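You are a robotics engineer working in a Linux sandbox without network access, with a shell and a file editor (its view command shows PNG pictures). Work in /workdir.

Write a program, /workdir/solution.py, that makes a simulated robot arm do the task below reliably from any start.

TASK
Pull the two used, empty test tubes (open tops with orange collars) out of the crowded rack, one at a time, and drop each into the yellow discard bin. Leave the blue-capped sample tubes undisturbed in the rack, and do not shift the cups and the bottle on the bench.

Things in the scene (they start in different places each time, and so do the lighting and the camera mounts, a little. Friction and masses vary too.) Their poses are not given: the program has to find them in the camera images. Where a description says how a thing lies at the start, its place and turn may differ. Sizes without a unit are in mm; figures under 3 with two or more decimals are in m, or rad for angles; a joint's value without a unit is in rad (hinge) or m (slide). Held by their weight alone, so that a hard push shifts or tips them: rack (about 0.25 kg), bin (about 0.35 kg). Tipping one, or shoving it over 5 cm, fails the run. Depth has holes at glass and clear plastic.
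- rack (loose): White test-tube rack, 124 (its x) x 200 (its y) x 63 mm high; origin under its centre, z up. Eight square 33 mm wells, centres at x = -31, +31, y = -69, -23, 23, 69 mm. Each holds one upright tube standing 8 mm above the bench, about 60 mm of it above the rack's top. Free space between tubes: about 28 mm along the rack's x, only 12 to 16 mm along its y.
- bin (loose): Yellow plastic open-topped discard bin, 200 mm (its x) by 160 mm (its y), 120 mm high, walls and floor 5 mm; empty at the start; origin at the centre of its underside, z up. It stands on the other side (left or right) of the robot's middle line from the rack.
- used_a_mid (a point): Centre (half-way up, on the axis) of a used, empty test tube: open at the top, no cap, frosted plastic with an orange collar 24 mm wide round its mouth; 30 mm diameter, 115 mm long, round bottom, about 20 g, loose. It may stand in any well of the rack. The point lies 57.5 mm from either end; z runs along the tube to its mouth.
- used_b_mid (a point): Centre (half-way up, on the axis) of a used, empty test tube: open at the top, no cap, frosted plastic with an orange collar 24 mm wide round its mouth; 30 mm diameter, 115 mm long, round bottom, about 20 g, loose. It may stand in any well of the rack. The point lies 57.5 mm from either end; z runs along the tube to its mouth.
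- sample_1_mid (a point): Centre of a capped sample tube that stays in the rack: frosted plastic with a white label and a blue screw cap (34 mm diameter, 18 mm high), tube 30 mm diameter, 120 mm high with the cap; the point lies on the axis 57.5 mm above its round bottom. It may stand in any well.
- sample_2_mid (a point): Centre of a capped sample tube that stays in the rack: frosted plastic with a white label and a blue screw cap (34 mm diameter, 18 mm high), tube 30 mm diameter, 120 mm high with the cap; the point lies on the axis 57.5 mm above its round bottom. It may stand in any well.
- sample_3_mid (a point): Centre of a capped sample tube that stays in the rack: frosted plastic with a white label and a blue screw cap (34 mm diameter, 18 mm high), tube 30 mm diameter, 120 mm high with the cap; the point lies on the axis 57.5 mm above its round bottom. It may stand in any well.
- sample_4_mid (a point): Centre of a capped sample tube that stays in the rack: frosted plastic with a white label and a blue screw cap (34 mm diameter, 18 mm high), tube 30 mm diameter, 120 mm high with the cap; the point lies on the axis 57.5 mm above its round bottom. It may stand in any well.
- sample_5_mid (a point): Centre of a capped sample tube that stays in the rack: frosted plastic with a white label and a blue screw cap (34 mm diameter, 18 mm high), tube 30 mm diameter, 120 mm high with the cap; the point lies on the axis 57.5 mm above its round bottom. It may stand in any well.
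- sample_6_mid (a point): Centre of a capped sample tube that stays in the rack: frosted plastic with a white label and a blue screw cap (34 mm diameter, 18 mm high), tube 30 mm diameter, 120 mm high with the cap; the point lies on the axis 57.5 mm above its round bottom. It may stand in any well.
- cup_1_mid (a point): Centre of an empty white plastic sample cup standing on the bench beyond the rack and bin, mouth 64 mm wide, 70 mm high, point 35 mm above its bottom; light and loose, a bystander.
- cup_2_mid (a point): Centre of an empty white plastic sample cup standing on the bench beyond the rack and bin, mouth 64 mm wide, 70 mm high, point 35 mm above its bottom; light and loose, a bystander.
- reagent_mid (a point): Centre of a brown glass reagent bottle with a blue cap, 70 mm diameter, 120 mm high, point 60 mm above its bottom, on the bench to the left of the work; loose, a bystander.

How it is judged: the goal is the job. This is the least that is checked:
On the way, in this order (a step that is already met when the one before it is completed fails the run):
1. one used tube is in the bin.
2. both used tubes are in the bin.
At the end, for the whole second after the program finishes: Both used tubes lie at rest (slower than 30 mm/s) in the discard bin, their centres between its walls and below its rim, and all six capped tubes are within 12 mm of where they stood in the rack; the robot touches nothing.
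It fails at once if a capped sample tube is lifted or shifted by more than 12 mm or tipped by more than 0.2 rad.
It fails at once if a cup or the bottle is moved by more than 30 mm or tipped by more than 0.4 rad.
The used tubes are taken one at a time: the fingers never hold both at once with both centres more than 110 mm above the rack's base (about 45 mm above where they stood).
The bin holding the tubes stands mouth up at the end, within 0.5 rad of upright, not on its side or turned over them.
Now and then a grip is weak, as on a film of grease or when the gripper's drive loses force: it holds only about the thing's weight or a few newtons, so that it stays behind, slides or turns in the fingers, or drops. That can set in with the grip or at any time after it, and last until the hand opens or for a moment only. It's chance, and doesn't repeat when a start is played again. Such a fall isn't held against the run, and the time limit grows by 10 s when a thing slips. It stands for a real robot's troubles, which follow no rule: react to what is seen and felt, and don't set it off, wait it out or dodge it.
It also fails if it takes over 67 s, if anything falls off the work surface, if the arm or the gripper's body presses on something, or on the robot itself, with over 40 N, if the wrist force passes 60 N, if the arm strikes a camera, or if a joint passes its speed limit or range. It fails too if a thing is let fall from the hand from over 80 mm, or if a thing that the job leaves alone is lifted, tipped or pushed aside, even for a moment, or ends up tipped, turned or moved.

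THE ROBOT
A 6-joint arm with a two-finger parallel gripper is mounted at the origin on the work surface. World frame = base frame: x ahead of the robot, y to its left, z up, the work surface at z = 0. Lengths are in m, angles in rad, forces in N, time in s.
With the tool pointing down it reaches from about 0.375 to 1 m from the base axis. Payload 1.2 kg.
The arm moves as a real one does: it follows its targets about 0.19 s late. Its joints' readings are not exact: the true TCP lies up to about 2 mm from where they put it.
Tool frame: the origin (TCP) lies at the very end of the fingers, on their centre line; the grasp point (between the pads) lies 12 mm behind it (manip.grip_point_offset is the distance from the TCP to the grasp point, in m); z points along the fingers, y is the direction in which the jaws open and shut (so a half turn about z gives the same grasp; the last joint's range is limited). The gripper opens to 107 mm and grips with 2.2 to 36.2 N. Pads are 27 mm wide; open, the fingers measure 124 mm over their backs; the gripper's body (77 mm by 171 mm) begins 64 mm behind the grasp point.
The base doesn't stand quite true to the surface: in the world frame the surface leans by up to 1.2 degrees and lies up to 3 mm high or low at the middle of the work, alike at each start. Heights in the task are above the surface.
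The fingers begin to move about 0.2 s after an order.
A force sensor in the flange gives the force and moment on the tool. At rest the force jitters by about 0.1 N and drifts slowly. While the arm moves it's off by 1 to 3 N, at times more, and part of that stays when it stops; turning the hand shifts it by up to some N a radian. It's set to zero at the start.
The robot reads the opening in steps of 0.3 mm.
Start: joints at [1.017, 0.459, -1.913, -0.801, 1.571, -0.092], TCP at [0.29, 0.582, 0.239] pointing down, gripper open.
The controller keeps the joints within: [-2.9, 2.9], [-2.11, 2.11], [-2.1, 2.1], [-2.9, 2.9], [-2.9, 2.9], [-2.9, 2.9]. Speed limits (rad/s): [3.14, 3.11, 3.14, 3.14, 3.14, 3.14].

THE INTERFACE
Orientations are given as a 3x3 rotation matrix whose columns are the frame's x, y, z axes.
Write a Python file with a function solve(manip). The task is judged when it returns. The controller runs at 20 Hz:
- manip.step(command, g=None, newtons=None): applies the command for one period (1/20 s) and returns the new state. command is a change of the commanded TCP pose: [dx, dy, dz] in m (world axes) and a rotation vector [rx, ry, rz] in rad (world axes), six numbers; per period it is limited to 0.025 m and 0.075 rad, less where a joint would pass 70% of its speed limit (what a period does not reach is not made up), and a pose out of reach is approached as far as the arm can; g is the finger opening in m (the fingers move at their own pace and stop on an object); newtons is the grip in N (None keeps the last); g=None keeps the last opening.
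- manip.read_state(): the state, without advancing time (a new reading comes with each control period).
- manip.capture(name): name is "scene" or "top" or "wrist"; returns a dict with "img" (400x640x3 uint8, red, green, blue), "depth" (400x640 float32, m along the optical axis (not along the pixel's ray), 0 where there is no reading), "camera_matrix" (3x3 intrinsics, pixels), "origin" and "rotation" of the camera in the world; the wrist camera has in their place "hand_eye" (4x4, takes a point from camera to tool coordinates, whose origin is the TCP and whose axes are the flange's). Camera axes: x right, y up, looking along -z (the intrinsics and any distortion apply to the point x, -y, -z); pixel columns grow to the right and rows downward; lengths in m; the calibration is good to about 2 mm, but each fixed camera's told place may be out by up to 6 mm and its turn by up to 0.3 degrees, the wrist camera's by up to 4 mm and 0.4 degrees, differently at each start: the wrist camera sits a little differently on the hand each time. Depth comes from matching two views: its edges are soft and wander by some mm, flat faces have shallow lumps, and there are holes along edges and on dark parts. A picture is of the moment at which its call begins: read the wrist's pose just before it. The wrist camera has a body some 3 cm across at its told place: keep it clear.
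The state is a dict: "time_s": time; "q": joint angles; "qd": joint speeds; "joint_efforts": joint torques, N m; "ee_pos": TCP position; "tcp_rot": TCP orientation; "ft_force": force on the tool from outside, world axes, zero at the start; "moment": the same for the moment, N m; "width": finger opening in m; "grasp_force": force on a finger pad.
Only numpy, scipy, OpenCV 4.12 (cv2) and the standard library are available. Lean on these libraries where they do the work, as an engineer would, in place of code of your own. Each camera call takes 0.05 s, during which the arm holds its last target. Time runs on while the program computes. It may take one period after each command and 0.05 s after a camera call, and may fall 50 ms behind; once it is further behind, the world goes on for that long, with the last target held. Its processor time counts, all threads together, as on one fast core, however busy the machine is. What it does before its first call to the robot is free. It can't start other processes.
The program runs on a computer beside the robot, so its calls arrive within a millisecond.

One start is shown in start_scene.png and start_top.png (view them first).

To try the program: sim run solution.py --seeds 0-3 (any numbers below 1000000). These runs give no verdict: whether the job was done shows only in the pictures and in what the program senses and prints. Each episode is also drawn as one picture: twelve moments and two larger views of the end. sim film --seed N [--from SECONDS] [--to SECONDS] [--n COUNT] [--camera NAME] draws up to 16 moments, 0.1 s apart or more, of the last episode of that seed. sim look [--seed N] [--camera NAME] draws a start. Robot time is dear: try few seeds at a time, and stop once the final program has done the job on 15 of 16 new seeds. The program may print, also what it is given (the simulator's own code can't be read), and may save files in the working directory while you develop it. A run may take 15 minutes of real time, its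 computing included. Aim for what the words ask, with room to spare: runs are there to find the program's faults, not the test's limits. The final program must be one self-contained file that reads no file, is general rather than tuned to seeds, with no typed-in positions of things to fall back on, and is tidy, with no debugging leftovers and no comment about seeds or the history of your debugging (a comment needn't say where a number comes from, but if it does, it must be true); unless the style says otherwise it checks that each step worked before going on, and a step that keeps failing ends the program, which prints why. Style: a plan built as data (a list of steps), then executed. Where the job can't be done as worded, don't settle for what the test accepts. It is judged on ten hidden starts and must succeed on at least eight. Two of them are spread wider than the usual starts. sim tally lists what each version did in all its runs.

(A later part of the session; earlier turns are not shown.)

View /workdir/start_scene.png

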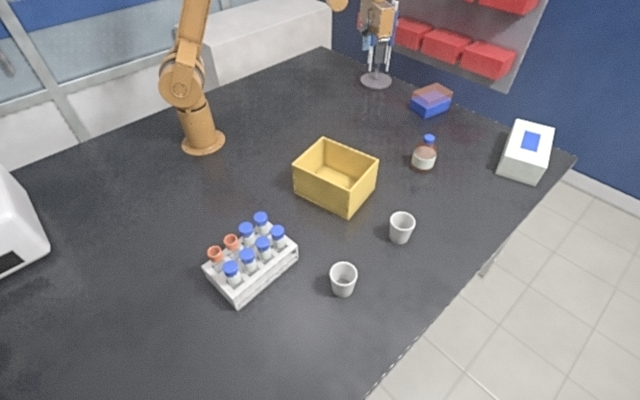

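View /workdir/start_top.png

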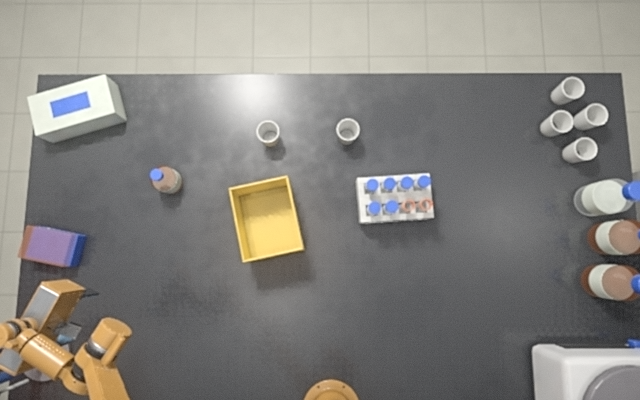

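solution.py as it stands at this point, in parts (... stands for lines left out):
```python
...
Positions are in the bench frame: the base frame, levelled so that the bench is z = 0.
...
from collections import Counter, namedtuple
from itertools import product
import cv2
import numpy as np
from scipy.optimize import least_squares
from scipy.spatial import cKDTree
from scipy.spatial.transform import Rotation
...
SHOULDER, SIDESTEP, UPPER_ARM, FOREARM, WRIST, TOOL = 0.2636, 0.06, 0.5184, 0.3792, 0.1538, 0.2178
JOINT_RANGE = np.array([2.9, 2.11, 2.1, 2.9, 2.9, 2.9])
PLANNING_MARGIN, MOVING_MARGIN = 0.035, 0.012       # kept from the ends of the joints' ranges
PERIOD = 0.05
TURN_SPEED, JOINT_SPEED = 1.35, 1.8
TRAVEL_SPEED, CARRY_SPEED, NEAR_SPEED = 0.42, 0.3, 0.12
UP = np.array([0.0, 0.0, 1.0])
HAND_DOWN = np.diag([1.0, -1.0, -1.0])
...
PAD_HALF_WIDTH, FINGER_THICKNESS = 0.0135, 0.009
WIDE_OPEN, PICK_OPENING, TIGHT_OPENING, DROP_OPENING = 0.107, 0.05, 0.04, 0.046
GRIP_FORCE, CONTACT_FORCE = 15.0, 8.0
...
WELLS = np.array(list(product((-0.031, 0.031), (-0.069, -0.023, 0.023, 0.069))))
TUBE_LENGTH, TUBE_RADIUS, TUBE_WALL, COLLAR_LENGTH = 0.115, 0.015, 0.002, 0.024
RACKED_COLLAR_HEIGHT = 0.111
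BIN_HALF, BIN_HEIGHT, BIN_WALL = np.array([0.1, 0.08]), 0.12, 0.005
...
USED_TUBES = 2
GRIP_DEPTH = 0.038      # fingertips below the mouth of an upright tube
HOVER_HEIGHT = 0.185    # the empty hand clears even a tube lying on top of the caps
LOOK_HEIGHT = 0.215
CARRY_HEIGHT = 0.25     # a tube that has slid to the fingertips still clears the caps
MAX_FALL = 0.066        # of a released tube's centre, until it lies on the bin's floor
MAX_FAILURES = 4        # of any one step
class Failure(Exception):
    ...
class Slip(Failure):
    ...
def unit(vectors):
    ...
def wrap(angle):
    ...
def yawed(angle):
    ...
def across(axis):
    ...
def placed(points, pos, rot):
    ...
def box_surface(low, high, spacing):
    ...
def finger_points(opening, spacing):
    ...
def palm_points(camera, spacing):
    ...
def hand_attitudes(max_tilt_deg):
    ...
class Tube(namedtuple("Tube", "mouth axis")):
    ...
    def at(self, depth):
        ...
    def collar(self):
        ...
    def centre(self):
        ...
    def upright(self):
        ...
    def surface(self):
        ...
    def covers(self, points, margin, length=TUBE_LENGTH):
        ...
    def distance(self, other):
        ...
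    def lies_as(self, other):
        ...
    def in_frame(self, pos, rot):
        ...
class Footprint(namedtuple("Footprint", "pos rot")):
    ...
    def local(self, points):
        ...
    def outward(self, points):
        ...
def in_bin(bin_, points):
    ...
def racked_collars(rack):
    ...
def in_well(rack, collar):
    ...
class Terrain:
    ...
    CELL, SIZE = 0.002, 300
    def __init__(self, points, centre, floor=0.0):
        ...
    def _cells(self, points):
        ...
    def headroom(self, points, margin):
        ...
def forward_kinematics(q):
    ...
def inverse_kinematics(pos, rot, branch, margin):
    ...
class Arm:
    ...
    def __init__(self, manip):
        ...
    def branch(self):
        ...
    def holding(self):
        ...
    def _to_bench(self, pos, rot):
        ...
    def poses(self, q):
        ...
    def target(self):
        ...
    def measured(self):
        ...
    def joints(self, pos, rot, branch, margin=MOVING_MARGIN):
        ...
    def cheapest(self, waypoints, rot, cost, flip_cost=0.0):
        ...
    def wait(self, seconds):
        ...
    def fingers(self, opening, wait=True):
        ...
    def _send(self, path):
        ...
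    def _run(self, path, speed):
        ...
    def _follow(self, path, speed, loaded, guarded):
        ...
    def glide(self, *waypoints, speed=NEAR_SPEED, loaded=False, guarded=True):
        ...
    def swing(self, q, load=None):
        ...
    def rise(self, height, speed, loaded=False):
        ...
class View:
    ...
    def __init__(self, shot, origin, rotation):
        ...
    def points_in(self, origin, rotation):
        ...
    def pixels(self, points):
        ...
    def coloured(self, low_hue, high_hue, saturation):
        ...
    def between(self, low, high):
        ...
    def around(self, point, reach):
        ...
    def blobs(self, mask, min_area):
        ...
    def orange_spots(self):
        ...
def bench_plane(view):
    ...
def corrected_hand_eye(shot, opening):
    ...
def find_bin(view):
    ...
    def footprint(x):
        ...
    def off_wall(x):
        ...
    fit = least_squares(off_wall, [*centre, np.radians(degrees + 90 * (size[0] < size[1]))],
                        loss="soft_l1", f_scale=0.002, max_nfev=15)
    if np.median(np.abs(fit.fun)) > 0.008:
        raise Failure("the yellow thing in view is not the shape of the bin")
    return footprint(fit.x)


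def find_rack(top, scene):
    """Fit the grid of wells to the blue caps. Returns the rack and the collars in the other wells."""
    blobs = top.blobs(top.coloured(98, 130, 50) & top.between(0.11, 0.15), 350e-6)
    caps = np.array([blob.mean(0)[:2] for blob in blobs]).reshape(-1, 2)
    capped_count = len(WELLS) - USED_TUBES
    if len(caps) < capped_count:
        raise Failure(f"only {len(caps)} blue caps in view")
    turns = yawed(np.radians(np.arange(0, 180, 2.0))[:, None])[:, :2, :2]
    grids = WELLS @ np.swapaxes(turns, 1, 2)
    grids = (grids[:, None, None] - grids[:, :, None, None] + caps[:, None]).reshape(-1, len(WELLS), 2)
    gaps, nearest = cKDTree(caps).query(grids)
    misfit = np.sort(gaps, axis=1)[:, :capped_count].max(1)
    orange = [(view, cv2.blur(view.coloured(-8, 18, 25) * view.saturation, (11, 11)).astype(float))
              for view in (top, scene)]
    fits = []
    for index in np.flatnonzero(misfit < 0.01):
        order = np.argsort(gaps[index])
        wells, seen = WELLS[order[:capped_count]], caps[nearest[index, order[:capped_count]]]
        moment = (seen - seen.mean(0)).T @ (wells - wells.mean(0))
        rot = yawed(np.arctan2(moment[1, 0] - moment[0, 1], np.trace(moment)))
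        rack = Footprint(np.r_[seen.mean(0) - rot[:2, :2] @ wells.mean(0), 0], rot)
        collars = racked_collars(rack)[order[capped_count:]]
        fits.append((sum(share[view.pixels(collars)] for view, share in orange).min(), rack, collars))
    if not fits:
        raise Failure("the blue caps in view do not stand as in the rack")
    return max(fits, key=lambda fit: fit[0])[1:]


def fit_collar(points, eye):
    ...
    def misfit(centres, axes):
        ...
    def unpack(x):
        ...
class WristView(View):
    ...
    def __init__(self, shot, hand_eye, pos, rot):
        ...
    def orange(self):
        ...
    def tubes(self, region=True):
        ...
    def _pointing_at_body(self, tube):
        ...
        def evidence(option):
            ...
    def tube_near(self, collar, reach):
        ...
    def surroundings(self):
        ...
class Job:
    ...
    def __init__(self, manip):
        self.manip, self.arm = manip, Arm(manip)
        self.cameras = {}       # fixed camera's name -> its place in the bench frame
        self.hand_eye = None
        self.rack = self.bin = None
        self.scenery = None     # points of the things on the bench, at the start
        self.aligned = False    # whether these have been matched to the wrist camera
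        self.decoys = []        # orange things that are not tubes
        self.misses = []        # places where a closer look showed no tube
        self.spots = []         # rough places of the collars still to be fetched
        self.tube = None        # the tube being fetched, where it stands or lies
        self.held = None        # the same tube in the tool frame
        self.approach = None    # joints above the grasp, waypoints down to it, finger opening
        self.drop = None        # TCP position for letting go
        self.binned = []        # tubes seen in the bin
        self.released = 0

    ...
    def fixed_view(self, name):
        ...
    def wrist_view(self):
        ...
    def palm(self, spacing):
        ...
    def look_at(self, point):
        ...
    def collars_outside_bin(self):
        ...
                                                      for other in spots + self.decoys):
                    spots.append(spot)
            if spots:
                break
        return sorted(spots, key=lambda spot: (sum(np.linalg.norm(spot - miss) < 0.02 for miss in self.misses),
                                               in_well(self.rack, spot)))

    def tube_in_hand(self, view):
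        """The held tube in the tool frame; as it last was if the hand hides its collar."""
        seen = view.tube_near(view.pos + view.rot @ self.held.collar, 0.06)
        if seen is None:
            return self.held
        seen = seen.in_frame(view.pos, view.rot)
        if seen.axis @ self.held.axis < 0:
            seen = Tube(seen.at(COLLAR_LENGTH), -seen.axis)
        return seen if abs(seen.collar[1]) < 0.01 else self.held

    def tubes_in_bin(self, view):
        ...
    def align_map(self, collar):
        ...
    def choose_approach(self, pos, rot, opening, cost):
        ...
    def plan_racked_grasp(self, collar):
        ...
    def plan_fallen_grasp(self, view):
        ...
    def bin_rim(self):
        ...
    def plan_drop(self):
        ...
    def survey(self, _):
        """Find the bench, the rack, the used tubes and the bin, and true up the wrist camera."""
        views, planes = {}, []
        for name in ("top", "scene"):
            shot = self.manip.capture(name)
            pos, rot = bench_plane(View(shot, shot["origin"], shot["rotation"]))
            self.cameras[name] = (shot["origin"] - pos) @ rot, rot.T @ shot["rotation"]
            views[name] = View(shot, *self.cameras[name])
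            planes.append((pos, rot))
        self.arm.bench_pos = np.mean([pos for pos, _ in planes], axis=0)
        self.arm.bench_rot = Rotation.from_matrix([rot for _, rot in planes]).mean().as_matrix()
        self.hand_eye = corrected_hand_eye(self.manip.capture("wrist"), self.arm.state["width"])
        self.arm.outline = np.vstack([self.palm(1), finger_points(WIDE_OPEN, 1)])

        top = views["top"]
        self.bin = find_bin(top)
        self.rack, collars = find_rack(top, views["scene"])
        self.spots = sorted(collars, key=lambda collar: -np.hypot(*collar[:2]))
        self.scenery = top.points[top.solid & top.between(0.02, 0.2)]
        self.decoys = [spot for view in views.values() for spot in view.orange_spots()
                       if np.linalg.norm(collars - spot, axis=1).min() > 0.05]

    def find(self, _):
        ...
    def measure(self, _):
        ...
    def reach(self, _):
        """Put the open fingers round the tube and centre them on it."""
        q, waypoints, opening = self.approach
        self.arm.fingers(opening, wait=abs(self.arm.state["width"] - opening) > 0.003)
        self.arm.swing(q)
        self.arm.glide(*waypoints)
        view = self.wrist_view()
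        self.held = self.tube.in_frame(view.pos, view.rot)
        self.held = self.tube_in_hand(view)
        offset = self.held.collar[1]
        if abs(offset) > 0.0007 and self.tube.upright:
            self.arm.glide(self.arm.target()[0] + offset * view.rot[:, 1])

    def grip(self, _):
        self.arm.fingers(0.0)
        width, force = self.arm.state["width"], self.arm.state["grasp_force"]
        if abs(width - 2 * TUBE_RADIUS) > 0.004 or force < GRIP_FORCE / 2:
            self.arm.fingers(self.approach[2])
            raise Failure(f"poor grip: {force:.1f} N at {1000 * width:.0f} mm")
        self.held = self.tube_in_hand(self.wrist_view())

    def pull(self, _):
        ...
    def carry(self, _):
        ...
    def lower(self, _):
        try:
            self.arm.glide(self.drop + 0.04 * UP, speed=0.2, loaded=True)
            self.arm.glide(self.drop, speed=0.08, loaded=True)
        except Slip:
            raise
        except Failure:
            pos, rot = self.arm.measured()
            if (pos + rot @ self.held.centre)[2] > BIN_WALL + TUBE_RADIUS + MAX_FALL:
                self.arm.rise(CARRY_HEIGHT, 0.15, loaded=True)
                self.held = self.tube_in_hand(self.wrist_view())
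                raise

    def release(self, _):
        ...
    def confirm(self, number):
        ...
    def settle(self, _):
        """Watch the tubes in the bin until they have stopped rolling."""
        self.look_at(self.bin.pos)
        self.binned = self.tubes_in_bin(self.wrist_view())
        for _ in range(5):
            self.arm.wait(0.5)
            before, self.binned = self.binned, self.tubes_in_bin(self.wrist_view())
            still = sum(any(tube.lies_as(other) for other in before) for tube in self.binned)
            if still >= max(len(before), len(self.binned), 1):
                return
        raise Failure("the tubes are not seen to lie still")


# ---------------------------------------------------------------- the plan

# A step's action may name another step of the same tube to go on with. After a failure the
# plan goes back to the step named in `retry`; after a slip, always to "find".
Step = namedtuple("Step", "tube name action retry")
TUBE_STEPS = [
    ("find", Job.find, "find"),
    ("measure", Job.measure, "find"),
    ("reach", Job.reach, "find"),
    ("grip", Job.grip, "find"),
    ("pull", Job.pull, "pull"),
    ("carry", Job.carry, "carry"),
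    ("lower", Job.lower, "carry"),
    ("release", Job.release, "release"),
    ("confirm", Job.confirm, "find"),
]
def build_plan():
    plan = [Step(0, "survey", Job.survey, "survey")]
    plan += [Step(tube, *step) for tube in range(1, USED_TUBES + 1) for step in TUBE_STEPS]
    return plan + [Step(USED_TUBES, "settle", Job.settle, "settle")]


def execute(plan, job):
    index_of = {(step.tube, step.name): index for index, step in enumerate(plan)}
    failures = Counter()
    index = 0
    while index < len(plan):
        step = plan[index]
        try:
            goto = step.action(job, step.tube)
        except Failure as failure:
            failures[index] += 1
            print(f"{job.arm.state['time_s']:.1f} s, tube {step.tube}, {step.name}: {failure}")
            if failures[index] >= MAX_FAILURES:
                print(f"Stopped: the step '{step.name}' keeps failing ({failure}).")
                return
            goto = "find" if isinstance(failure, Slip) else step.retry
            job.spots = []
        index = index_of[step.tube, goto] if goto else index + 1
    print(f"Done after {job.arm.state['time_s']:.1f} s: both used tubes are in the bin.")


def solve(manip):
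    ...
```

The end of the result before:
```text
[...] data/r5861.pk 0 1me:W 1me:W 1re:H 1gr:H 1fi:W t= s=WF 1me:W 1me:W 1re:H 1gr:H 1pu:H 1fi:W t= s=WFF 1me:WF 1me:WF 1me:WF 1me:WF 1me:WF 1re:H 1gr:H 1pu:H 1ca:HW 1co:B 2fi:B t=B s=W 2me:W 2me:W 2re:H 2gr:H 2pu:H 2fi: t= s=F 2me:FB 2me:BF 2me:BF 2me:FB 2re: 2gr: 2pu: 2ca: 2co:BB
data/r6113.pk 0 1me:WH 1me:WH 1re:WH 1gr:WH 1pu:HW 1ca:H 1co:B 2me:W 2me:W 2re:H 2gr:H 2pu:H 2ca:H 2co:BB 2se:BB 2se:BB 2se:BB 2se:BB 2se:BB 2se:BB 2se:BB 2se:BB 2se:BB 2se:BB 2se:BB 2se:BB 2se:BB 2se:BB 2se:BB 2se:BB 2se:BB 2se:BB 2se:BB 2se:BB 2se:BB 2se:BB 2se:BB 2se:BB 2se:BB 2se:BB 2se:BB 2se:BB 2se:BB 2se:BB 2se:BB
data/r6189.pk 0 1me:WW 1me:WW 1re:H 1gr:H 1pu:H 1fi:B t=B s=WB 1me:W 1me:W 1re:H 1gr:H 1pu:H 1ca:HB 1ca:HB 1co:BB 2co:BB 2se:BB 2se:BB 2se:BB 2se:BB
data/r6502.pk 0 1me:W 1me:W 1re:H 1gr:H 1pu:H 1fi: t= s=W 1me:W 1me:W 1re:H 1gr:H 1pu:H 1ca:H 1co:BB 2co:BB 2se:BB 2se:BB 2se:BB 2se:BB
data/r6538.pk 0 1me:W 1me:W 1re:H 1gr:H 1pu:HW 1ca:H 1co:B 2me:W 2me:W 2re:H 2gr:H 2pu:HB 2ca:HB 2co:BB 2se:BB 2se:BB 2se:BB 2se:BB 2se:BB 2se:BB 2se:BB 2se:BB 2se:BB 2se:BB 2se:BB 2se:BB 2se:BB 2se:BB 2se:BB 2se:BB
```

```bash
cd /workdir; python3 - <<'E'
s=open('solution.py').read()
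def rep(a,b):
    global s
    assert s.count(a)==1,a
    s=s.replace(a,b)
rep('''def find_rack(top, scene):
    """Fit the grid of wells to the blue caps. Returns the rack and the collars in the other wells."""
    blobs = top.blobs(top.coloured(98, 130, 50) & top.between(0.11, 0.15), 350e-6)
    caps = np.array([blob.mean(0)[:2] for blob in blobs]).reshape(-1, 2)
''','''def find_caps(top, min_area):
    """Where blue caps stand on the bench (the bottle's is among them)."""
    blobs = top.blobs(top.coloured(98, 130, 50) & top.between(0.11, 0.15), min_area)
    return np.array([blob.mean(0)[:2] for blob in blobs]).reshape(-1, 2)


def find_rack(caps, views):
    """Fit the grid of wells to the caps. Returns the rack and the collars in the other wells."""
''')
rep("for view in (top, scene)]","for view in views]")
rep('''        self.rack, collars = find_rack(top, views["scene"])''','''        self.caps = find_caps(top, 350e-6)
        self.rack, collars = find_rack(self.caps, views.values())''')
rep("        self.rack = self.bin = None\n","        self.caps = None        # where the blue caps stood at the start\n        self.rack = self.bin = None\n")
rep("whether these have been matched to the wrist camera","whether rack, bin and scenery have been matched to the wrist camera")
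rep('''        raise Failure("the tubes are not seen to lie still")
''','''        raise Failure("the tubes are not seen to lie still")

    def report(self, _):
        """Say what the cameras show of the result, using the caps that the arm does not hide."""
        shifts = cKDTree(self.caps).query(find_caps(self.fixed_view("top"), 650e-6))[0]
        print(f"Finished at {self.arm.state['time_s']:.1f} s: {len(self.binned)} used tubes seen at rest in the "
              f"bin; {len(shifts)} blue caps in view, within {1000 * shifts.max(initial=0):.1f} mm of their places.")
''')
rep('''    return plan + [Step(USED_TUBES, "settle", Job.settle, "settle")]''','''    return plan + [Step(USED_TUBES, "settle", Job.settle, "settle"), Step(USED_TUBES, "report", Job.report, "report")]''')
rep('''    print(f"Done after {job.arm.state['time_s']:.1f} s: both used tubes are in the bin.")\n''','')
rep('''    def tube_in_hand(self, view):''','''    def tube_in_hand(self, view, reach=0.06):''')
rep("self.held.collar, 0.06)","self.held.collar, reach)")
rep("        self.held = self.tube_in_hand(view)\n        offset","        self.held = self.tube_in_hand(view, 0.02)\n        offset")
rep('''mm")
        self.held = self.tube_in_hand(self.wrist_view())''','''mm")
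        self.held = self.tube_in_hand(self.wrist_view(), 0.02)''')
open('solution.py','w').write(s)
E
awk 'length>120{print FILENAME": "FNR}' solution.py; sed -n '255,375p;560,1000p' solution.py
```

```text
    def measured(self):
        self.state = self.manip.read_state()
        return self._to_bench(self.state["ee_pos"], self.state["tcp_rot"])

    def joints(self, pos, rot, branch, margin=MOVING_MARGIN):
        rot = np.broadcast_to(rot, (len(pos), 3, 3))
        return inverse_kinematics(pos @ self.bench_rot.T + self.bench_pos, self.bench_rot @ rot, branch, margin)

    def cheapest(self, waypoints, rot, cost, flip_cost=0.0):
        """Of N candidate motions, each through waypoints at one orientation, the one in reach
        with the least cost plus travel time: its index and the joints at its first waypoint."""
        best, choice = np.inf, None
        for branch in (1, -1) if len(rot) else ():
            q = np.array([self.joints(pos, rot, branch, PLANNING_MARGIN) for pos in waypoints])
            travel = np.linalg.norm(q[0] - self.q, axis=1) / TURN_SPEED
            total = cost + travel + flip_cost * (branch != self.branch)
            total[np.isnan(q).any((0, 2))] = np.inf
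            if total.min() < best:
                best, choice = total.min(), (total.argmin(), q[0, total.argmin()])
        if choice is None:
            raise Failure("no clear pose within the arm's reach")
        return choice

    def wait(self, seconds):
        for _ in range(round(seconds / PERIOD)):
            self.state = self.manip.step(np.zeros(6))

    def fingers(self, opening, wait=True):
        self.state = self.manip.step(np.zeros(6), opening, GRIP_FORCE)
        if wait:
            self.wait(0.3)
            for _ in range(20):
                width = self.state["width"]
                self.wait(PERIOD)
                if abs(self.state["width"] - width) < 0.0004:
                    break

    def _send(self, path):
        """Send joint targets, one per period; yields after each."""
        pos, rot = forward_kinematics(np.vstack([self.q, path]))
        turns = Rotation.from_matrix(rot[1:] @ np.swapaxes(rot[:-1], 1, 2)).as_rotvec()
        for q, command in zip(path, np.c_[np.diff(pos, axis=0), turns]):
            self.q = q
            self.state = self.manip.step(command)
            yield

    def _run(self, path, speed):
        """Run along a joint path with eased ends, then come to rest; yields after each period."""
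        pos, rot = forward_kinematics(path)
        turns = Rotation.from_matrix(rot[1:] @ np.swapaxes(rot[:-1], 1, 2)).magnitude()
        spans = np.max([np.linalg.norm(np.diff(pos, axis=0), axis=1) / speed, turns / TURN_SPEED,
                        np.abs(np.diff(path, axis=0)).max(1) / JOINT_SPEED], axis=0)
        times = np.r_[0, np.cumsum(spans + 1e-9)]
        count = int(times[-1] / PERIOD) + 1
        pace = np.convolve(np.ones(count), np.hanning(min(count, 8) + 2)[1:-1])
        ticks = times[-1] * np.cumsum(pace) / pace.sum()
        yield from self._send(np.stack([np.interp(ticks, times, joint) for joint in path.T], 1))
        for waited in range(16):
            self.wait(PERIOD)
            yield
            if waited > 3 and np.abs(self.state["qd"]).max() < 0.012:
                break

    def _follow(self, path, speed, loaded, guarded):
        """Follow a joint path; stop if the tube is lost (when loaded) or on contact (when guarded)."""
        force = self.state["ft_force"]
        for _ in range(2):
            for _ in self._run(path, speed):
                if loaded and not self.holding:
                    self.wait(0.3)
                    raise Slip("the tube slipped out of the fingers")
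                if guarded and np.linalg.norm(self.state["ft_force"] - force) > CONTACT_FORCE:
                    list(self._send(np.linspace(self.q, self.state["q"], 3)[1:]))
                    self.wait(0.3)
                    raise Failure("the hand met something")
            # Passing through the wrist's singularity leaves the controller's target slightly off.
            error = np.abs(self.state["q"] - self.q).max()
            if error > 0.0025:
                self.q = np.array(self.state["q"])
            if error < 0.008:
                return
            path = np.linspace(self.q, path[-1], 10)
        raise Failure("the arm did not reach its target")

    def glide(self, *waypoints, speed=NEAR_SPEED, loaded=False, guarded=True):
        """Straight lines through the waypoints, keeping the hand's orientation."""
        pos, rot = self.target()
        line = np.vstack([np.linspace(a, b, 12)[1:] for a, b in zip((pos, *waypoints), waypoints)])
        path = np.vstack([self.q, self.joints(line, rot, self.branch)])
        if np.isnan(path).any():
            raise Failure("the straight path leaves the arm's reach")
        self._follow(path, speed, loaded, guarded)

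    def swing(self, q, load=None):
        """Move in joint space, arching the path so that it runs no lower than its ends."""
        points = self.outline if load is None else np.vstack([self.outline, load.surface()])
        share = np.linspace(0, 1, 60)
        for arch in np.arange(0, 0.6, 0.02):
            path = self.q + share[:, None] * (q - self.q)
            path[:, 1] -= arch * np.sin(np.pi * share)
            lowest = placed(points, *self.poses(path))[..., 2].min(1)
            if lowest.min() > min(lowest[0], lowest[-1]) - 0.004:
                loaded = load is not None
                return self._follow(path, CARRY_SPEED if loaded else TRAVEL_SPEED, loaded, guarded=False)
        raise Failure("no path that stays above the things on the bench")

    def rise(self, height, speed, loaded=False):
        """Go straight up to the height or, once above the bench's things, as far as the joints allow."""
        pos, rot = self.target()
        if pos[2] > height - 0.005:
            return
        column = np.linspace(pos, np.r_[pos[:2], height], 30)
        in_reach = np.cumprod(~np.isnan(self.joints(column[1:], rot, self.branch)).any(1)).sum()
        if column[in_reach, 2] < HOVER_HEIGHT - 0.005:
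            raise Failure("the arm cannot go straight up from here")
        if in_reach:
            self.glide(column[in_reach], speed=speed, loaded=loaded, guarded=loaded)


# ---------------------------------------------------------------- vision

        self.pos, self.rot = pos, rot
        self.tool_points = self.points_in(hand_eye[:3, 3], hand_eye[:3, :3])

    def orange(self):
        # The collar is translucent: over the bin it looks only a little redder than the bin.
        yellow = self.hue[self.coloured(18, 38, 90)]
        limit = int(np.median(yellow)) - 4 if len(yellow) > 3000 else 15
        return (self.coloured(-8, limit, 60) & self.solid
                & (self.points[..., 2] > 0.01) & (self.tool_points[..., 2] > -0.06))

    def tubes(self, region=True):
        """The tubes whose collars show in a region of the picture."""
        mask = self.orange() & region
        points, areas = self.points[mask], self.pixel_area[mask]
        found = []
        for _ in range(6):
            if len(found) == USED_TUBES or areas.sum() < 120e-6:
                break
            sample = points[::max(len(points) // 300, 1)]
            crowding = cKDTree(sample).query_ball_point(sample, 0.02, return_length=True)
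            near = np.linalg.norm(points - sample[crowding.argmax()], axis=1) < 0.03
            for _ in range(3):
                near = np.linalg.norm(points - points[near].mean(0), axis=1) < 0.025
            if areas[near].sum() < 120e-6:
                break
            tube, share = fit_collar(points[near], self.origin)
            if (share > 0.55 and share * areas[near].sum() > 110e-6
                    and all(np.linalg.norm(tube.collar - other.collar) > 0.027 for other in found)):
                found.append(self._pointing_at_body(tube))
                near = tube.covers(points, 0.005, COLLAR_LENGTH)
            points, areas = points[~near], areas[~near]
        return found

    def _pointing_at_body(self, tube):
        """Of a collar's two senses, the one in which the frosted body (a hole in the depth) lies."""
        def evidence(option):
            holes = 1 - self.valid[self.pixels(option.at(np.linspace(0.035, 0.1, 14)))].mean()
            under_bench = option.at(TUBE_LENGTH)[2] < -0.025
            return holes - 1.2 * option.axis[2] ** 3 - 5 * under_bench
        return max(tube, Tube(tube.at(COLLAR_LENGTH), -tube.axis), key=evidence)

    def tube_near(self, collar, reach):
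        tubes = [tube for tube in self.tubes(self.around(collar, reach + 0.025))
                 if np.linalg.norm(tube.collar - collar) < reach]
        return min(tubes, key=lambda tube: np.linalg.norm(tube.collar - collar), default=None)

    def surroundings(self):
        """Points of everything but the hand."""
        return self.points[self.solid & (self.tool_points[..., 2] > 0.012)][::2]


# ---------------------------------------------------------------- the steps

class Job:
    """The steps of the job and what they hand on to each other."""

    def __init__(self, manip):
        self.manip, self.arm = manip, Arm(manip)
        self.cameras = {}       # fixed camera's name -> its place in the bench frame
        self.hand_eye = None
        self.caps = None        # where the blue caps stood at the start
        self.rack = self.bin = None
        self.scenery = None     # points of the things on the bench, at the start
        self.aligned = False    # whether rack, bin and scenery have been matched to the wrist camera
        self.decoys = []        # orange things that are not tubes
        self.misses = []        # places where a closer look showed no tube
        self.spots = []         # rough places of the collars still to be fetched
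        self.tube = None        # the tube being fetched, where it stands or lies
        self.held = None        # the same tube in the tool frame
        self.approach = None    # joints above the grasp, waypoints down to it, finger opening
        self.drop = None        # TCP position for letting go
        self.binned = []        # tubes seen in the bin
        self.released = 0

    # -- looking

    def fixed_view(self, name):
        return View(self.manip.capture(name), *self.cameras[name])

    def wrist_view(self):
        pos, rot = self.arm.measured()
        return WristView(self.manip.capture("wrist"), self.hand_eye, pos, rot)

    def palm(self, spacing):
        return palm_points(self.hand_eye[:3, 3], spacing)

    def look_at(self, point):
        """Bring the wrist camera over a point, which then shows just above the open fingers."""
        rot = hand_attitudes(35)
        sight = rot @ self.hand_eye[:3, :3] @ unit(np.array([0, 0.1, -1]))
        camera = rot @ self.hand_eye[:3, 3]
        distance = (LOOK_HEIGHT + camera[:, 2] - point[2]) / -sight[:, 2]
        pos = point - distance[:, None] * sight - camera
        _, q = self.arm.cheapest([pos], rot, 12 * (1 - sight[:, 2] ** 2))
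        self.arm.fingers(WIDE_OPEN, wait=False)
        self.arm.swing(q)

    def collars_outside_bin(self):
        """Rough places of the collars outside the bin, fallen tubes first."""
        for stepped_aside in (False, True):
            if stepped_aside:
                self.arm.swing(self.arm.q - np.eye(6)[0] * np.copysign(0.7, self.arm.q[0]))
            seen = [tube.collar for tube in self.wrist_view().tubes()]
            for name in self.cameras:
                seen += self.fixed_view(name).orange_spots()
            spots = []
            for spot in seen:
                if not in_bin(self.bin, spot) and all(np.linalg.norm(spot - other) > 0.028
                                                      for other in spots + self.decoys):
                    spots.append(spot)
            if spots:
                break
        return sorted(spots, key=lambda spot: (sum(np.linalg.norm(spot - miss) < 0.02 for miss in self.misses),
                                               in_well(self.rack, spot)))

    def tube_in_hand(self, view, reach=0.06):
        """The held tube in the tool frame; as it last was if the hand hides its collar."""
        seen = view.tube_near(view.pos + view.rot @ self.held.collar, reach)
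        if seen is None:
            return self.held
        seen = seen.in_frame(view.pos, view.rot)
        if seen.axis @ self.held.axis < 0:
            seen = Tube(seen.at(COLLAR_LENGTH), -seen.axis)
        return seen if abs(seen.collar[1]) < 0.01 else self.held

    def tubes_in_bin(self, view):
        return view.tubes(in_bin(self.bin, view.points))

    def align_map(self, collar):
        """Shift what the top camera showed by its error, known from a racked collar seen close by."""
        errors = (collar - racked_collars(self.rack)) * (1, 1, 0)
        shift = min(errors, key=np.linalg.norm)
        self.rack, self.bin = (Footprint(thing.pos + shift, thing.rot) for thing in (self.rack, self.bin))
        self.scenery = self.scenery + shift
        self.aligned = True

    # -- choosing poses

    def choose_approach(self, pos, rot, opening, cost):
        """Pick one of several grasps, to be entered along the fingers and left straight up."""
        entry = pos - 0.04 * rot[:, :, 2]
        above = np.c_[entry[:, :2], np.maximum(entry[:, 2], HOVER_HEIGHT)]
        cleared = np.c_[pos[:, :2], np.full(len(pos), CARRY_HEIGHT - 0.03)]
        index, q = self.arm.cheapest([above, entry, pos, cleared], rot, cost)
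        self.approach = q, (entry[index], pos[index]), opening[index]

    def plan_racked_grasp(self, collar):
        """From above, with the jaws across the rack, where the gap between tubes is widest."""
        rot = self.rack.rot @ yawed(np.array([[np.pi / 2], [-np.pi / 2]])) @ HAND_DOWN
        pos = np.tile(collar + (COLLAR_LENGTH / 2 - GRIP_DEPTH) * UP, (2, 1))
        self.choose_approach(pos, rot, [PICK_OPENING] * 2, np.zeros(2))

    def plan_fallen_grasp(self, view):
        """Search grasps round and along the tube for one that is clear of its surroundings."""
        tube = self.tube
        first = unit(np.cross(UP, tube.axis)) if not tube.upright else across(tube.axis)[0]
        rolls = np.radians(np.arange(0, 360, 7.5))[:, None]
        jaws = np.cos(rolls) * first + np.sin(rolls) * np.cross(tube.axis, first)
        jaws = jaws[np.abs(jaws[:, 2]) < 0.55]
        down = unit(jaws * jaws[:, 2:] - UP)
        frames = np.stack([np.cross(jaws, down), jaws, down], -1)
        pitches = Rotation.from_euler("y", [[0], [-18], [18], [-36], [36]], degrees=True).as_matrix()
        grips = np.array(list(product((0.012, 0.026, 0.042, 0.058, 0.078, 0.098),
                                      (self.manip.grip_point_offset, 0.003))))
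        rot = np.repeat((frames[:, None] @ pitches).reshape(-1, 3, 3), len(grips), axis=0)
        # How far from the mouth the tube is taken, and how far the fingertips go past its axis.
        depth, past = np.resize(grips, (len(rot), 2)).T
        tips = np.abs(rot[:, 2, :2]) @ (PAD_HALF_WIDTH, TIGHT_OPENING / 2 + FINGER_THICKNESS)
        past = np.minimum(past, (tube.at(depth)[:, 2] - tips - 0.002) / -rot[:, 2, 2])
        pos = tube.at(depth) + past[:, None] * rot[:, :, 2]
        ends = (tube.at(np.array([0, TUBE_LENGTH])) - pos[:, None]) @ rot
        usable = (past > 0) & (ends[..., 2].min(1) > -0.05)
        pos, rot, depth, ends, past = (a[usable] for a in (pos, rot, depth, ends, past))

        nearby = view.surroundings()
        nearby = np.vstack([nearby[(nearby[:, 2] > 0.006) & ~tube.covers(nearby, 0.006)], self.bin_rim()])
        fine, coarse = Terrain(nearby, tube.centre), Terrain(np.vstack([nearby, self.scenery]), tube.centre)
        entry = pos - 0.04 * rot[:, :, 2]
        palm = np.hstack([placed(self.palm(0.012), at, rot) for at in (pos, entry)])
        palm_clear = [coarse.headroom(palm, margin) > margin / 2 for margin in (0.008, 0.016)]
        base_cost = (6 * (1 - rot[:, 2, 2] ** 2) + 20 * np.abs(depth - 0.052) + 400 * np.maximum(0.008 - past, 0)
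                     + 2.0 * (ends[:, 0, 0] < -0.03) + np.where(palm_clear[0], 2.0 * ~palm_clear[1], np.inf))
        costs = []
        for opening in (PICK_OPENING, TIGHT_OPENING):
            fingers = np.hstack([placed(finger_points(opening, 0.007), at, rot) for at in (pos, entry)])
            clear = [fine.headroom(fingers, margin) > 0.002 for margin in (0.002, 0.004, 0.008)]
            costs.append(base_cost + np.select(clear[::-1], (0, 2, 6), np.inf) + (opening < PICK_OPENING))
        self.choose_approach(pos, rot, np.choose(np.argmin(costs, 0), (PICK_OPENING, TIGHT_OPENING)),
                             np.min(costs, 0))

    def bin_rim(self):
        rim = box_surface((*-BIN_HALF + BIN_WALL / 2, 0), (*BIN_HALF - BIN_WALL / 2, 0.002), 0.002)
        rim = rim[(np.abs(rim[:, :2]) > BIN_HALF - BIN_WALL / 2 - 1e-6).any(1)]
        return self.bin.outward(rim * (1, 1, 0) + BIN_HEIGHT * UP)

    def plan_drop(self):
        """Choose where to let go: low in the bin, clear of its walls and of any tube in it, and
        leaning so that the tube lies down. Returns the joints for the pose above that place."""
        places = self.bin.outward(np.array(list(product(np.linspace(-0.06, 0.06, 7),
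                                                        np.linspace(-0.04, 0.04, 5), [0]))))
        rot = np.repeat(hand_attitudes(40), len(places), axis=0)
        lean = np.arccos(np.abs(rot[:, 2] @ self.held.axis).clip(0, 1))
        centre = np.resize(places, (len(rot), 3))
        pos = centre - rot @ self.held.centre
        above = np.c_[pos[:, :2], np.full(len(pos), CARRY_HEIGHT)]
        keep = (lean > 0.3) & np.any([np.isfinite(self.arm.joints(above, rot, side)[:, 0]) for side in (1, -1)], 0)
        pos, rot, lean, centre, above = (a[keep] for a in (pos, rot, lean, centre, above))

        outside = self.scenery[(np.abs(self.bin.local(self.scenery)[:, :2]) > BIN_HALF).any(1)]
        walls = Terrain(np.vstack([outside, self.bin_rim()]), self.bin.pos, BIN_WALL)
        points = np.vstack([self.held.surface(), finger_points(DROP_OPENING, 0.015), self.palm(0.024)])
        points = placed(points.astype(np.float32), pos.astype(np.float32), rot.astype(np.float32))
        height = 0.01 - walls.headroom(points, 0.014)
        for tube in self.binned:
            headroom = Terrain(tube.surface(), self.bin.pos).headroom(points[:, :len(tube.surface())], 0.008)
            height = np.maximum(height, 0.004 - headroom)
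        pos[:, 2] += height
        fall = height - BIN_WALL - TUBE_RADIUS
        # Where its mouth comes down should be within the walls too.
        mouth = centre - unit((rot @ self.held.axis) * (1, 1, 0)) * (TUBE_LENGTH / 2 + 0.03 * np.cos(lean))[:, None]
        overhang = (np.abs(self.bin.local(mouth)[:, :2]) - BIN_HALF + 0.02).max(1).clip(0)
        cost = 60 * fall + 30 * overhang + 8 * np.maximum(0.42 - lean, 0)
        keep = fall < MAX_FALL
        pos, rot, above, cost = (a[keep] for a in (pos, rot, above, cost))
        index, q = self.arm.cheapest([above, (above + pos) / 2, pos], rot, cost, flip_cost=5.0)
        self.drop = pos[index]
        return q

    # -- steps

    def survey(self, _):
        """Find the bench, the rack, the used tubes and the bin, and true up the wrist camera."""
        views, planes = {}, []
        for name in ("top", "scene"):
            shot = self.manip.capture(name)
            pos, rot = bench_plane(View(shot, shot["origin"], shot["rotation"]))
            self.cameras[name] = (shot["origin"] - pos) @ rot, rot.T @ shot["rotation"]
            views[name] = View(shot, *self.cameras[name])
            planes.append((pos, rot))
        self.arm.bench_pos = np.mean([pos for pos, _ in planes], axis=0)
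        self.arm.bench_rot = Rotation.from_matrix([rot for _, rot in planes]).mean().as_matrix()
        self.hand_eye = corrected_hand_eye(self.manip.capture("wrist"), self.arm.state["width"])
        self.arm.outline = np.vstack([self.palm(1), finger_points(WIDE_OPEN, 1)])

        top = views["top"]
        self.bin = find_bin(top)
        self.caps = find_caps(top, 350e-6)
        self.rack, collars = find_rack(self.caps, views.values())
        self.spots = sorted(collars, key=lambda collar: -np.hypot(*collar[:2]))
        self.scenery = top.points[top.solid & top.between(0.02, 0.2)]
        self.decoys = [spot for view in views.values() for spot in view.orange_spots()
                       if np.linalg.norm(collars - spot, axis=1).min() > 0.05]

    def find(self, _):
        """Take the next tube from the survey or, after a mishap, search for it."""
        if not self.spots:
            self.arm.rise(LOOK_HEIGHT, 0.2)
            self.spots = self.collars_outside_bin()[:1]
        return None if self.spots else "confirm"

    def measure(self, _):
        """Look at the tube from close by, once it is still, and choose the grasp."""
        spot, self.spots = self.spots[0], self.spots[1:]
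        if in_well(self.rack, spot):
            self.plan_racked_grasp(spot)
            self.arm.fingers(PICK_OPENING, wait=False)
            self.arm.swing(self.approach[0])
        else:
            self.look_at(spot)
        view = self.wrist_view()
        bench = view.points[view.solid & view.between(-0.015, 0.015)][:, 2]
        if len(bench) > 5000:
            self.arm.bench_pos = self.arm.bench_pos + np.median(bench) * UP
        # A fallen tube goes first, since it may lie in the way of one in a well.
        near = view.tubes(view.around(spot, 0.15) & ~in_bin(self.bin, view.points))
        before = min(near, key=lambda tube: (in_well(self.rack, tube.collar), np.linalg.norm(tube.collar - spot)),
                     default=None)
        for waited in range(10):
            if before is None:
                self.misses.append(spot)
                raise Failure("the tube is not where it was seen")
            view = self.wrist_view()
            self.tube = view.tube_near(before.collar, 0.06)
            if self.tube and self.tube.upright and in_well(self.rack, self.tube.collar):
                if not self.aligned:
                    self.align_map(self.tube.collar)
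                return self.plan_racked_grasp(self.tube.collar)
            if self.tube and waited and self.tube.lies_as(before):
                return self.plan_fallen_grasp(view)
            before = self.tube
            self.arm.wait(0.4)
        raise Failure("the tube keeps rolling")

    def reach(self, _):
        """Put the open fingers round the tube and centre them on it."""
        q, waypoints, opening = self.approach
        self.arm.fingers(opening, wait=abs(self.arm.state["width"] - opening) > 0.003)
        self.arm.swing(q)
        self.arm.glide(*waypoints)
        view = self.wrist_view()
        self.held = self.tube.in_frame(view.pos, view.rot)
        self.held = self.tube_in_hand(view, 0.02)
        offset = self.held.collar[1]
        if abs(offset) > 0.0007 and self.tube.upright:
            self.arm.glide(self.arm.target()[0] + offset * view.rot[:, 1])

    def grip(self, _):
        self.arm.fingers(0.0)
        width, force = self.arm.state["width"], self.arm.state["grasp_force"]
        if abs(width - 2 * TUBE_RADIUS) > 0.004 or force < GRIP_FORCE / 2:
            self.arm.fingers(self.approach[2])
            raise Failure(f"poor grip: {force:.1f} N at {1000 * width:.0f} mm")
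        self.held = self.tube_in_hand(self.wrist_view(), 0.02)

    def pull(self, _):
        """Lift the tube clear. If it slides on the way, put it back to grip it afresh."""
        start, rot = self.arm.target()
        self.arm.rise(CARRY_HEIGHT, 0.15, loaded=True)
        before, self.held = self.held, self.tube_in_hand(self.wrist_view())
        slide = (self.held.collar - before.collar) @ before.axis
        weak = slide > 0.004 or self.arm.state["grasp_force"] < GRIP_FORCE / 2
        if weak and self.tube.upright and Tube(before.at(slide), before.axis).distance(self.held) < 0.005:
            self.arm.glide(start + (slide + 0.003) * UP, loaded=True)
            self.arm.fingers(self.approach[2])
            raise Slip("the grip was weak, so the tube was put back")

    def carry(self, _):
        """Take the tube over the bin; choose again if it has moved or the place is taken."""
        for _ in range(3):
            self.arm.swing(self.plan_drop(), self.held)
            view = self.wrist_view()
            before, self.held = self.held, self.tube_in_hand(view)
            binned = self.tubes_in_bin(view)
            moved = any(all(tube.distance(known) > 0.02 for known in self.binned) for tube in binned)
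            self.binned = binned or self.binned
            if before.distance(self.held) < 0.008 and not moved:
                break

    def lower(self, _):
        try:
            self.arm.glide(self.drop + 0.04 * UP, speed=0.2, loaded=True)
            self.arm.glide(self.drop, speed=0.08, loaded=True)
        except Slip:
            raise
        except Failure:
            pos, rot = self.arm.measured()
            if (pos + rot @ self.held.centre)[2] > BIN_WALL + TUBE_RADIUS + MAX_FALL:
                self.arm.rise(CARRY_HEIGHT, 0.15, loaded=True)
                self.held = self.tube_in_hand(self.wrist_view())
                raise

    def release(self, _):
        self.arm.fingers(DROP_OPENING)
        if self.arm.state["width"] < DROP_OPENING - 0.005:
            raise Failure("the fingers did not open")
        self.released += 1

    def confirm(self, number):
        """Count the tubes in the bin. One may hide another: then none must be left outside."""
        self.arm.rise(LOOK_HEIGHT, 0.2)
        self.look_at(self.bin.pos)
        self.binned = self.tubes_in_bin(self.wrist_view())
        if len(self.binned) < number and (self.released < number or self.collars_outside_bin()):
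            raise Failure(f"{len(self.binned)} of {number} tubes seen in the bin")

    def settle(self, _):
        """Watch the tubes in the bin until they have stopped rolling."""
        self.look_at(self.bin.pos)
        self.binned = self.tubes_in_bin(self.wrist_view())
        for _ in range(5):
            self.arm.wait(0.5)
            before, self.binned = self.binned, self.tubes_in_bin(self.wrist_view())
            still = sum(any(tube.lies_as(other) for other in before) for tube in self.binned)
            if still >= max(len(before), len(self.binned), 1):
                return
        raise Failure("the tubes are not seen to lie still")

    def report(self, _):
        """Say what the cameras show of the result, using the caps that the arm does not hide."""
        shifts = cKDTree(self.caps).query(find_caps(self.fixed_view("top"), 650e-6))[0]
        print(f"Finished at {self.arm.state['time_s']:.1f} s: {len(self.binned)} used tubes seen at rest in the "
              f"bin; {len(shifts)} blue caps in view, within {1000 * shifts.max(initial=0):.1f} mm of their places.")


# ---------------------------------------------------------------- the plan

# A step's action may name another step of the same tube to go on with. After a failure the
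# plan goes back to the step named in `retry`; after a slip, always to "find".
Step = namedtuple("Step", "tube name action retry")

TUBE_STEPS = [
    ("find", Job.find, "find"),
    ("measure", Job.measure, "find"),
    ("reach", Job.reach, "find"),
    ("grip", Job.grip, "find"),
    ("pull", Job.pull, "pull"),
    ("carry", Job.carry, "carry"),
    ("lower", Job.lower, "carry"),
    ("release", Job.release, "release"),
    ("confirm", Job.confirm, "find"),
]


def build_plan():
    plan = [Step(0, "survey", Job.survey, "survey")]
    plan += [Step(tube, *step) for tube in range(1, USED_TUBES + 1) for step in TUBE_STEPS]
    return plan + [Step(USED_TUBES, "settle", Job.settle, "settle"), Step(USED_TUBES, "report", Job.report, "report")]


def execute(plan, job):
    index_of = {(step.tube, step.name): index for index, step in enumerate(plan)}
    failures = Counter()
    index = 0
    while index < len(plan):
        step = plan[index]
        try:
            goto = step.action(job, step.tube)
        except Failure as failure:
            failures[index] += 1
            print(f"{job.arm.state['time_s']:.1f} s, tube {step.tube}, {step.name}: {failure}")
            if failures[index] >= MAX_FAILURES:
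                print(f"Stopped: the step '{step.name}' keeps failing ({failure}).")
                return
            goto = "find" if isinstance(failure, Slip) else step.retry
            job.spots = []
        index = index_of[step.tube, goto] if goto else index + 1


def solve(manip):
    cv2.setNumThreads(1)
    execute(build_plan(), Job(manip))
```

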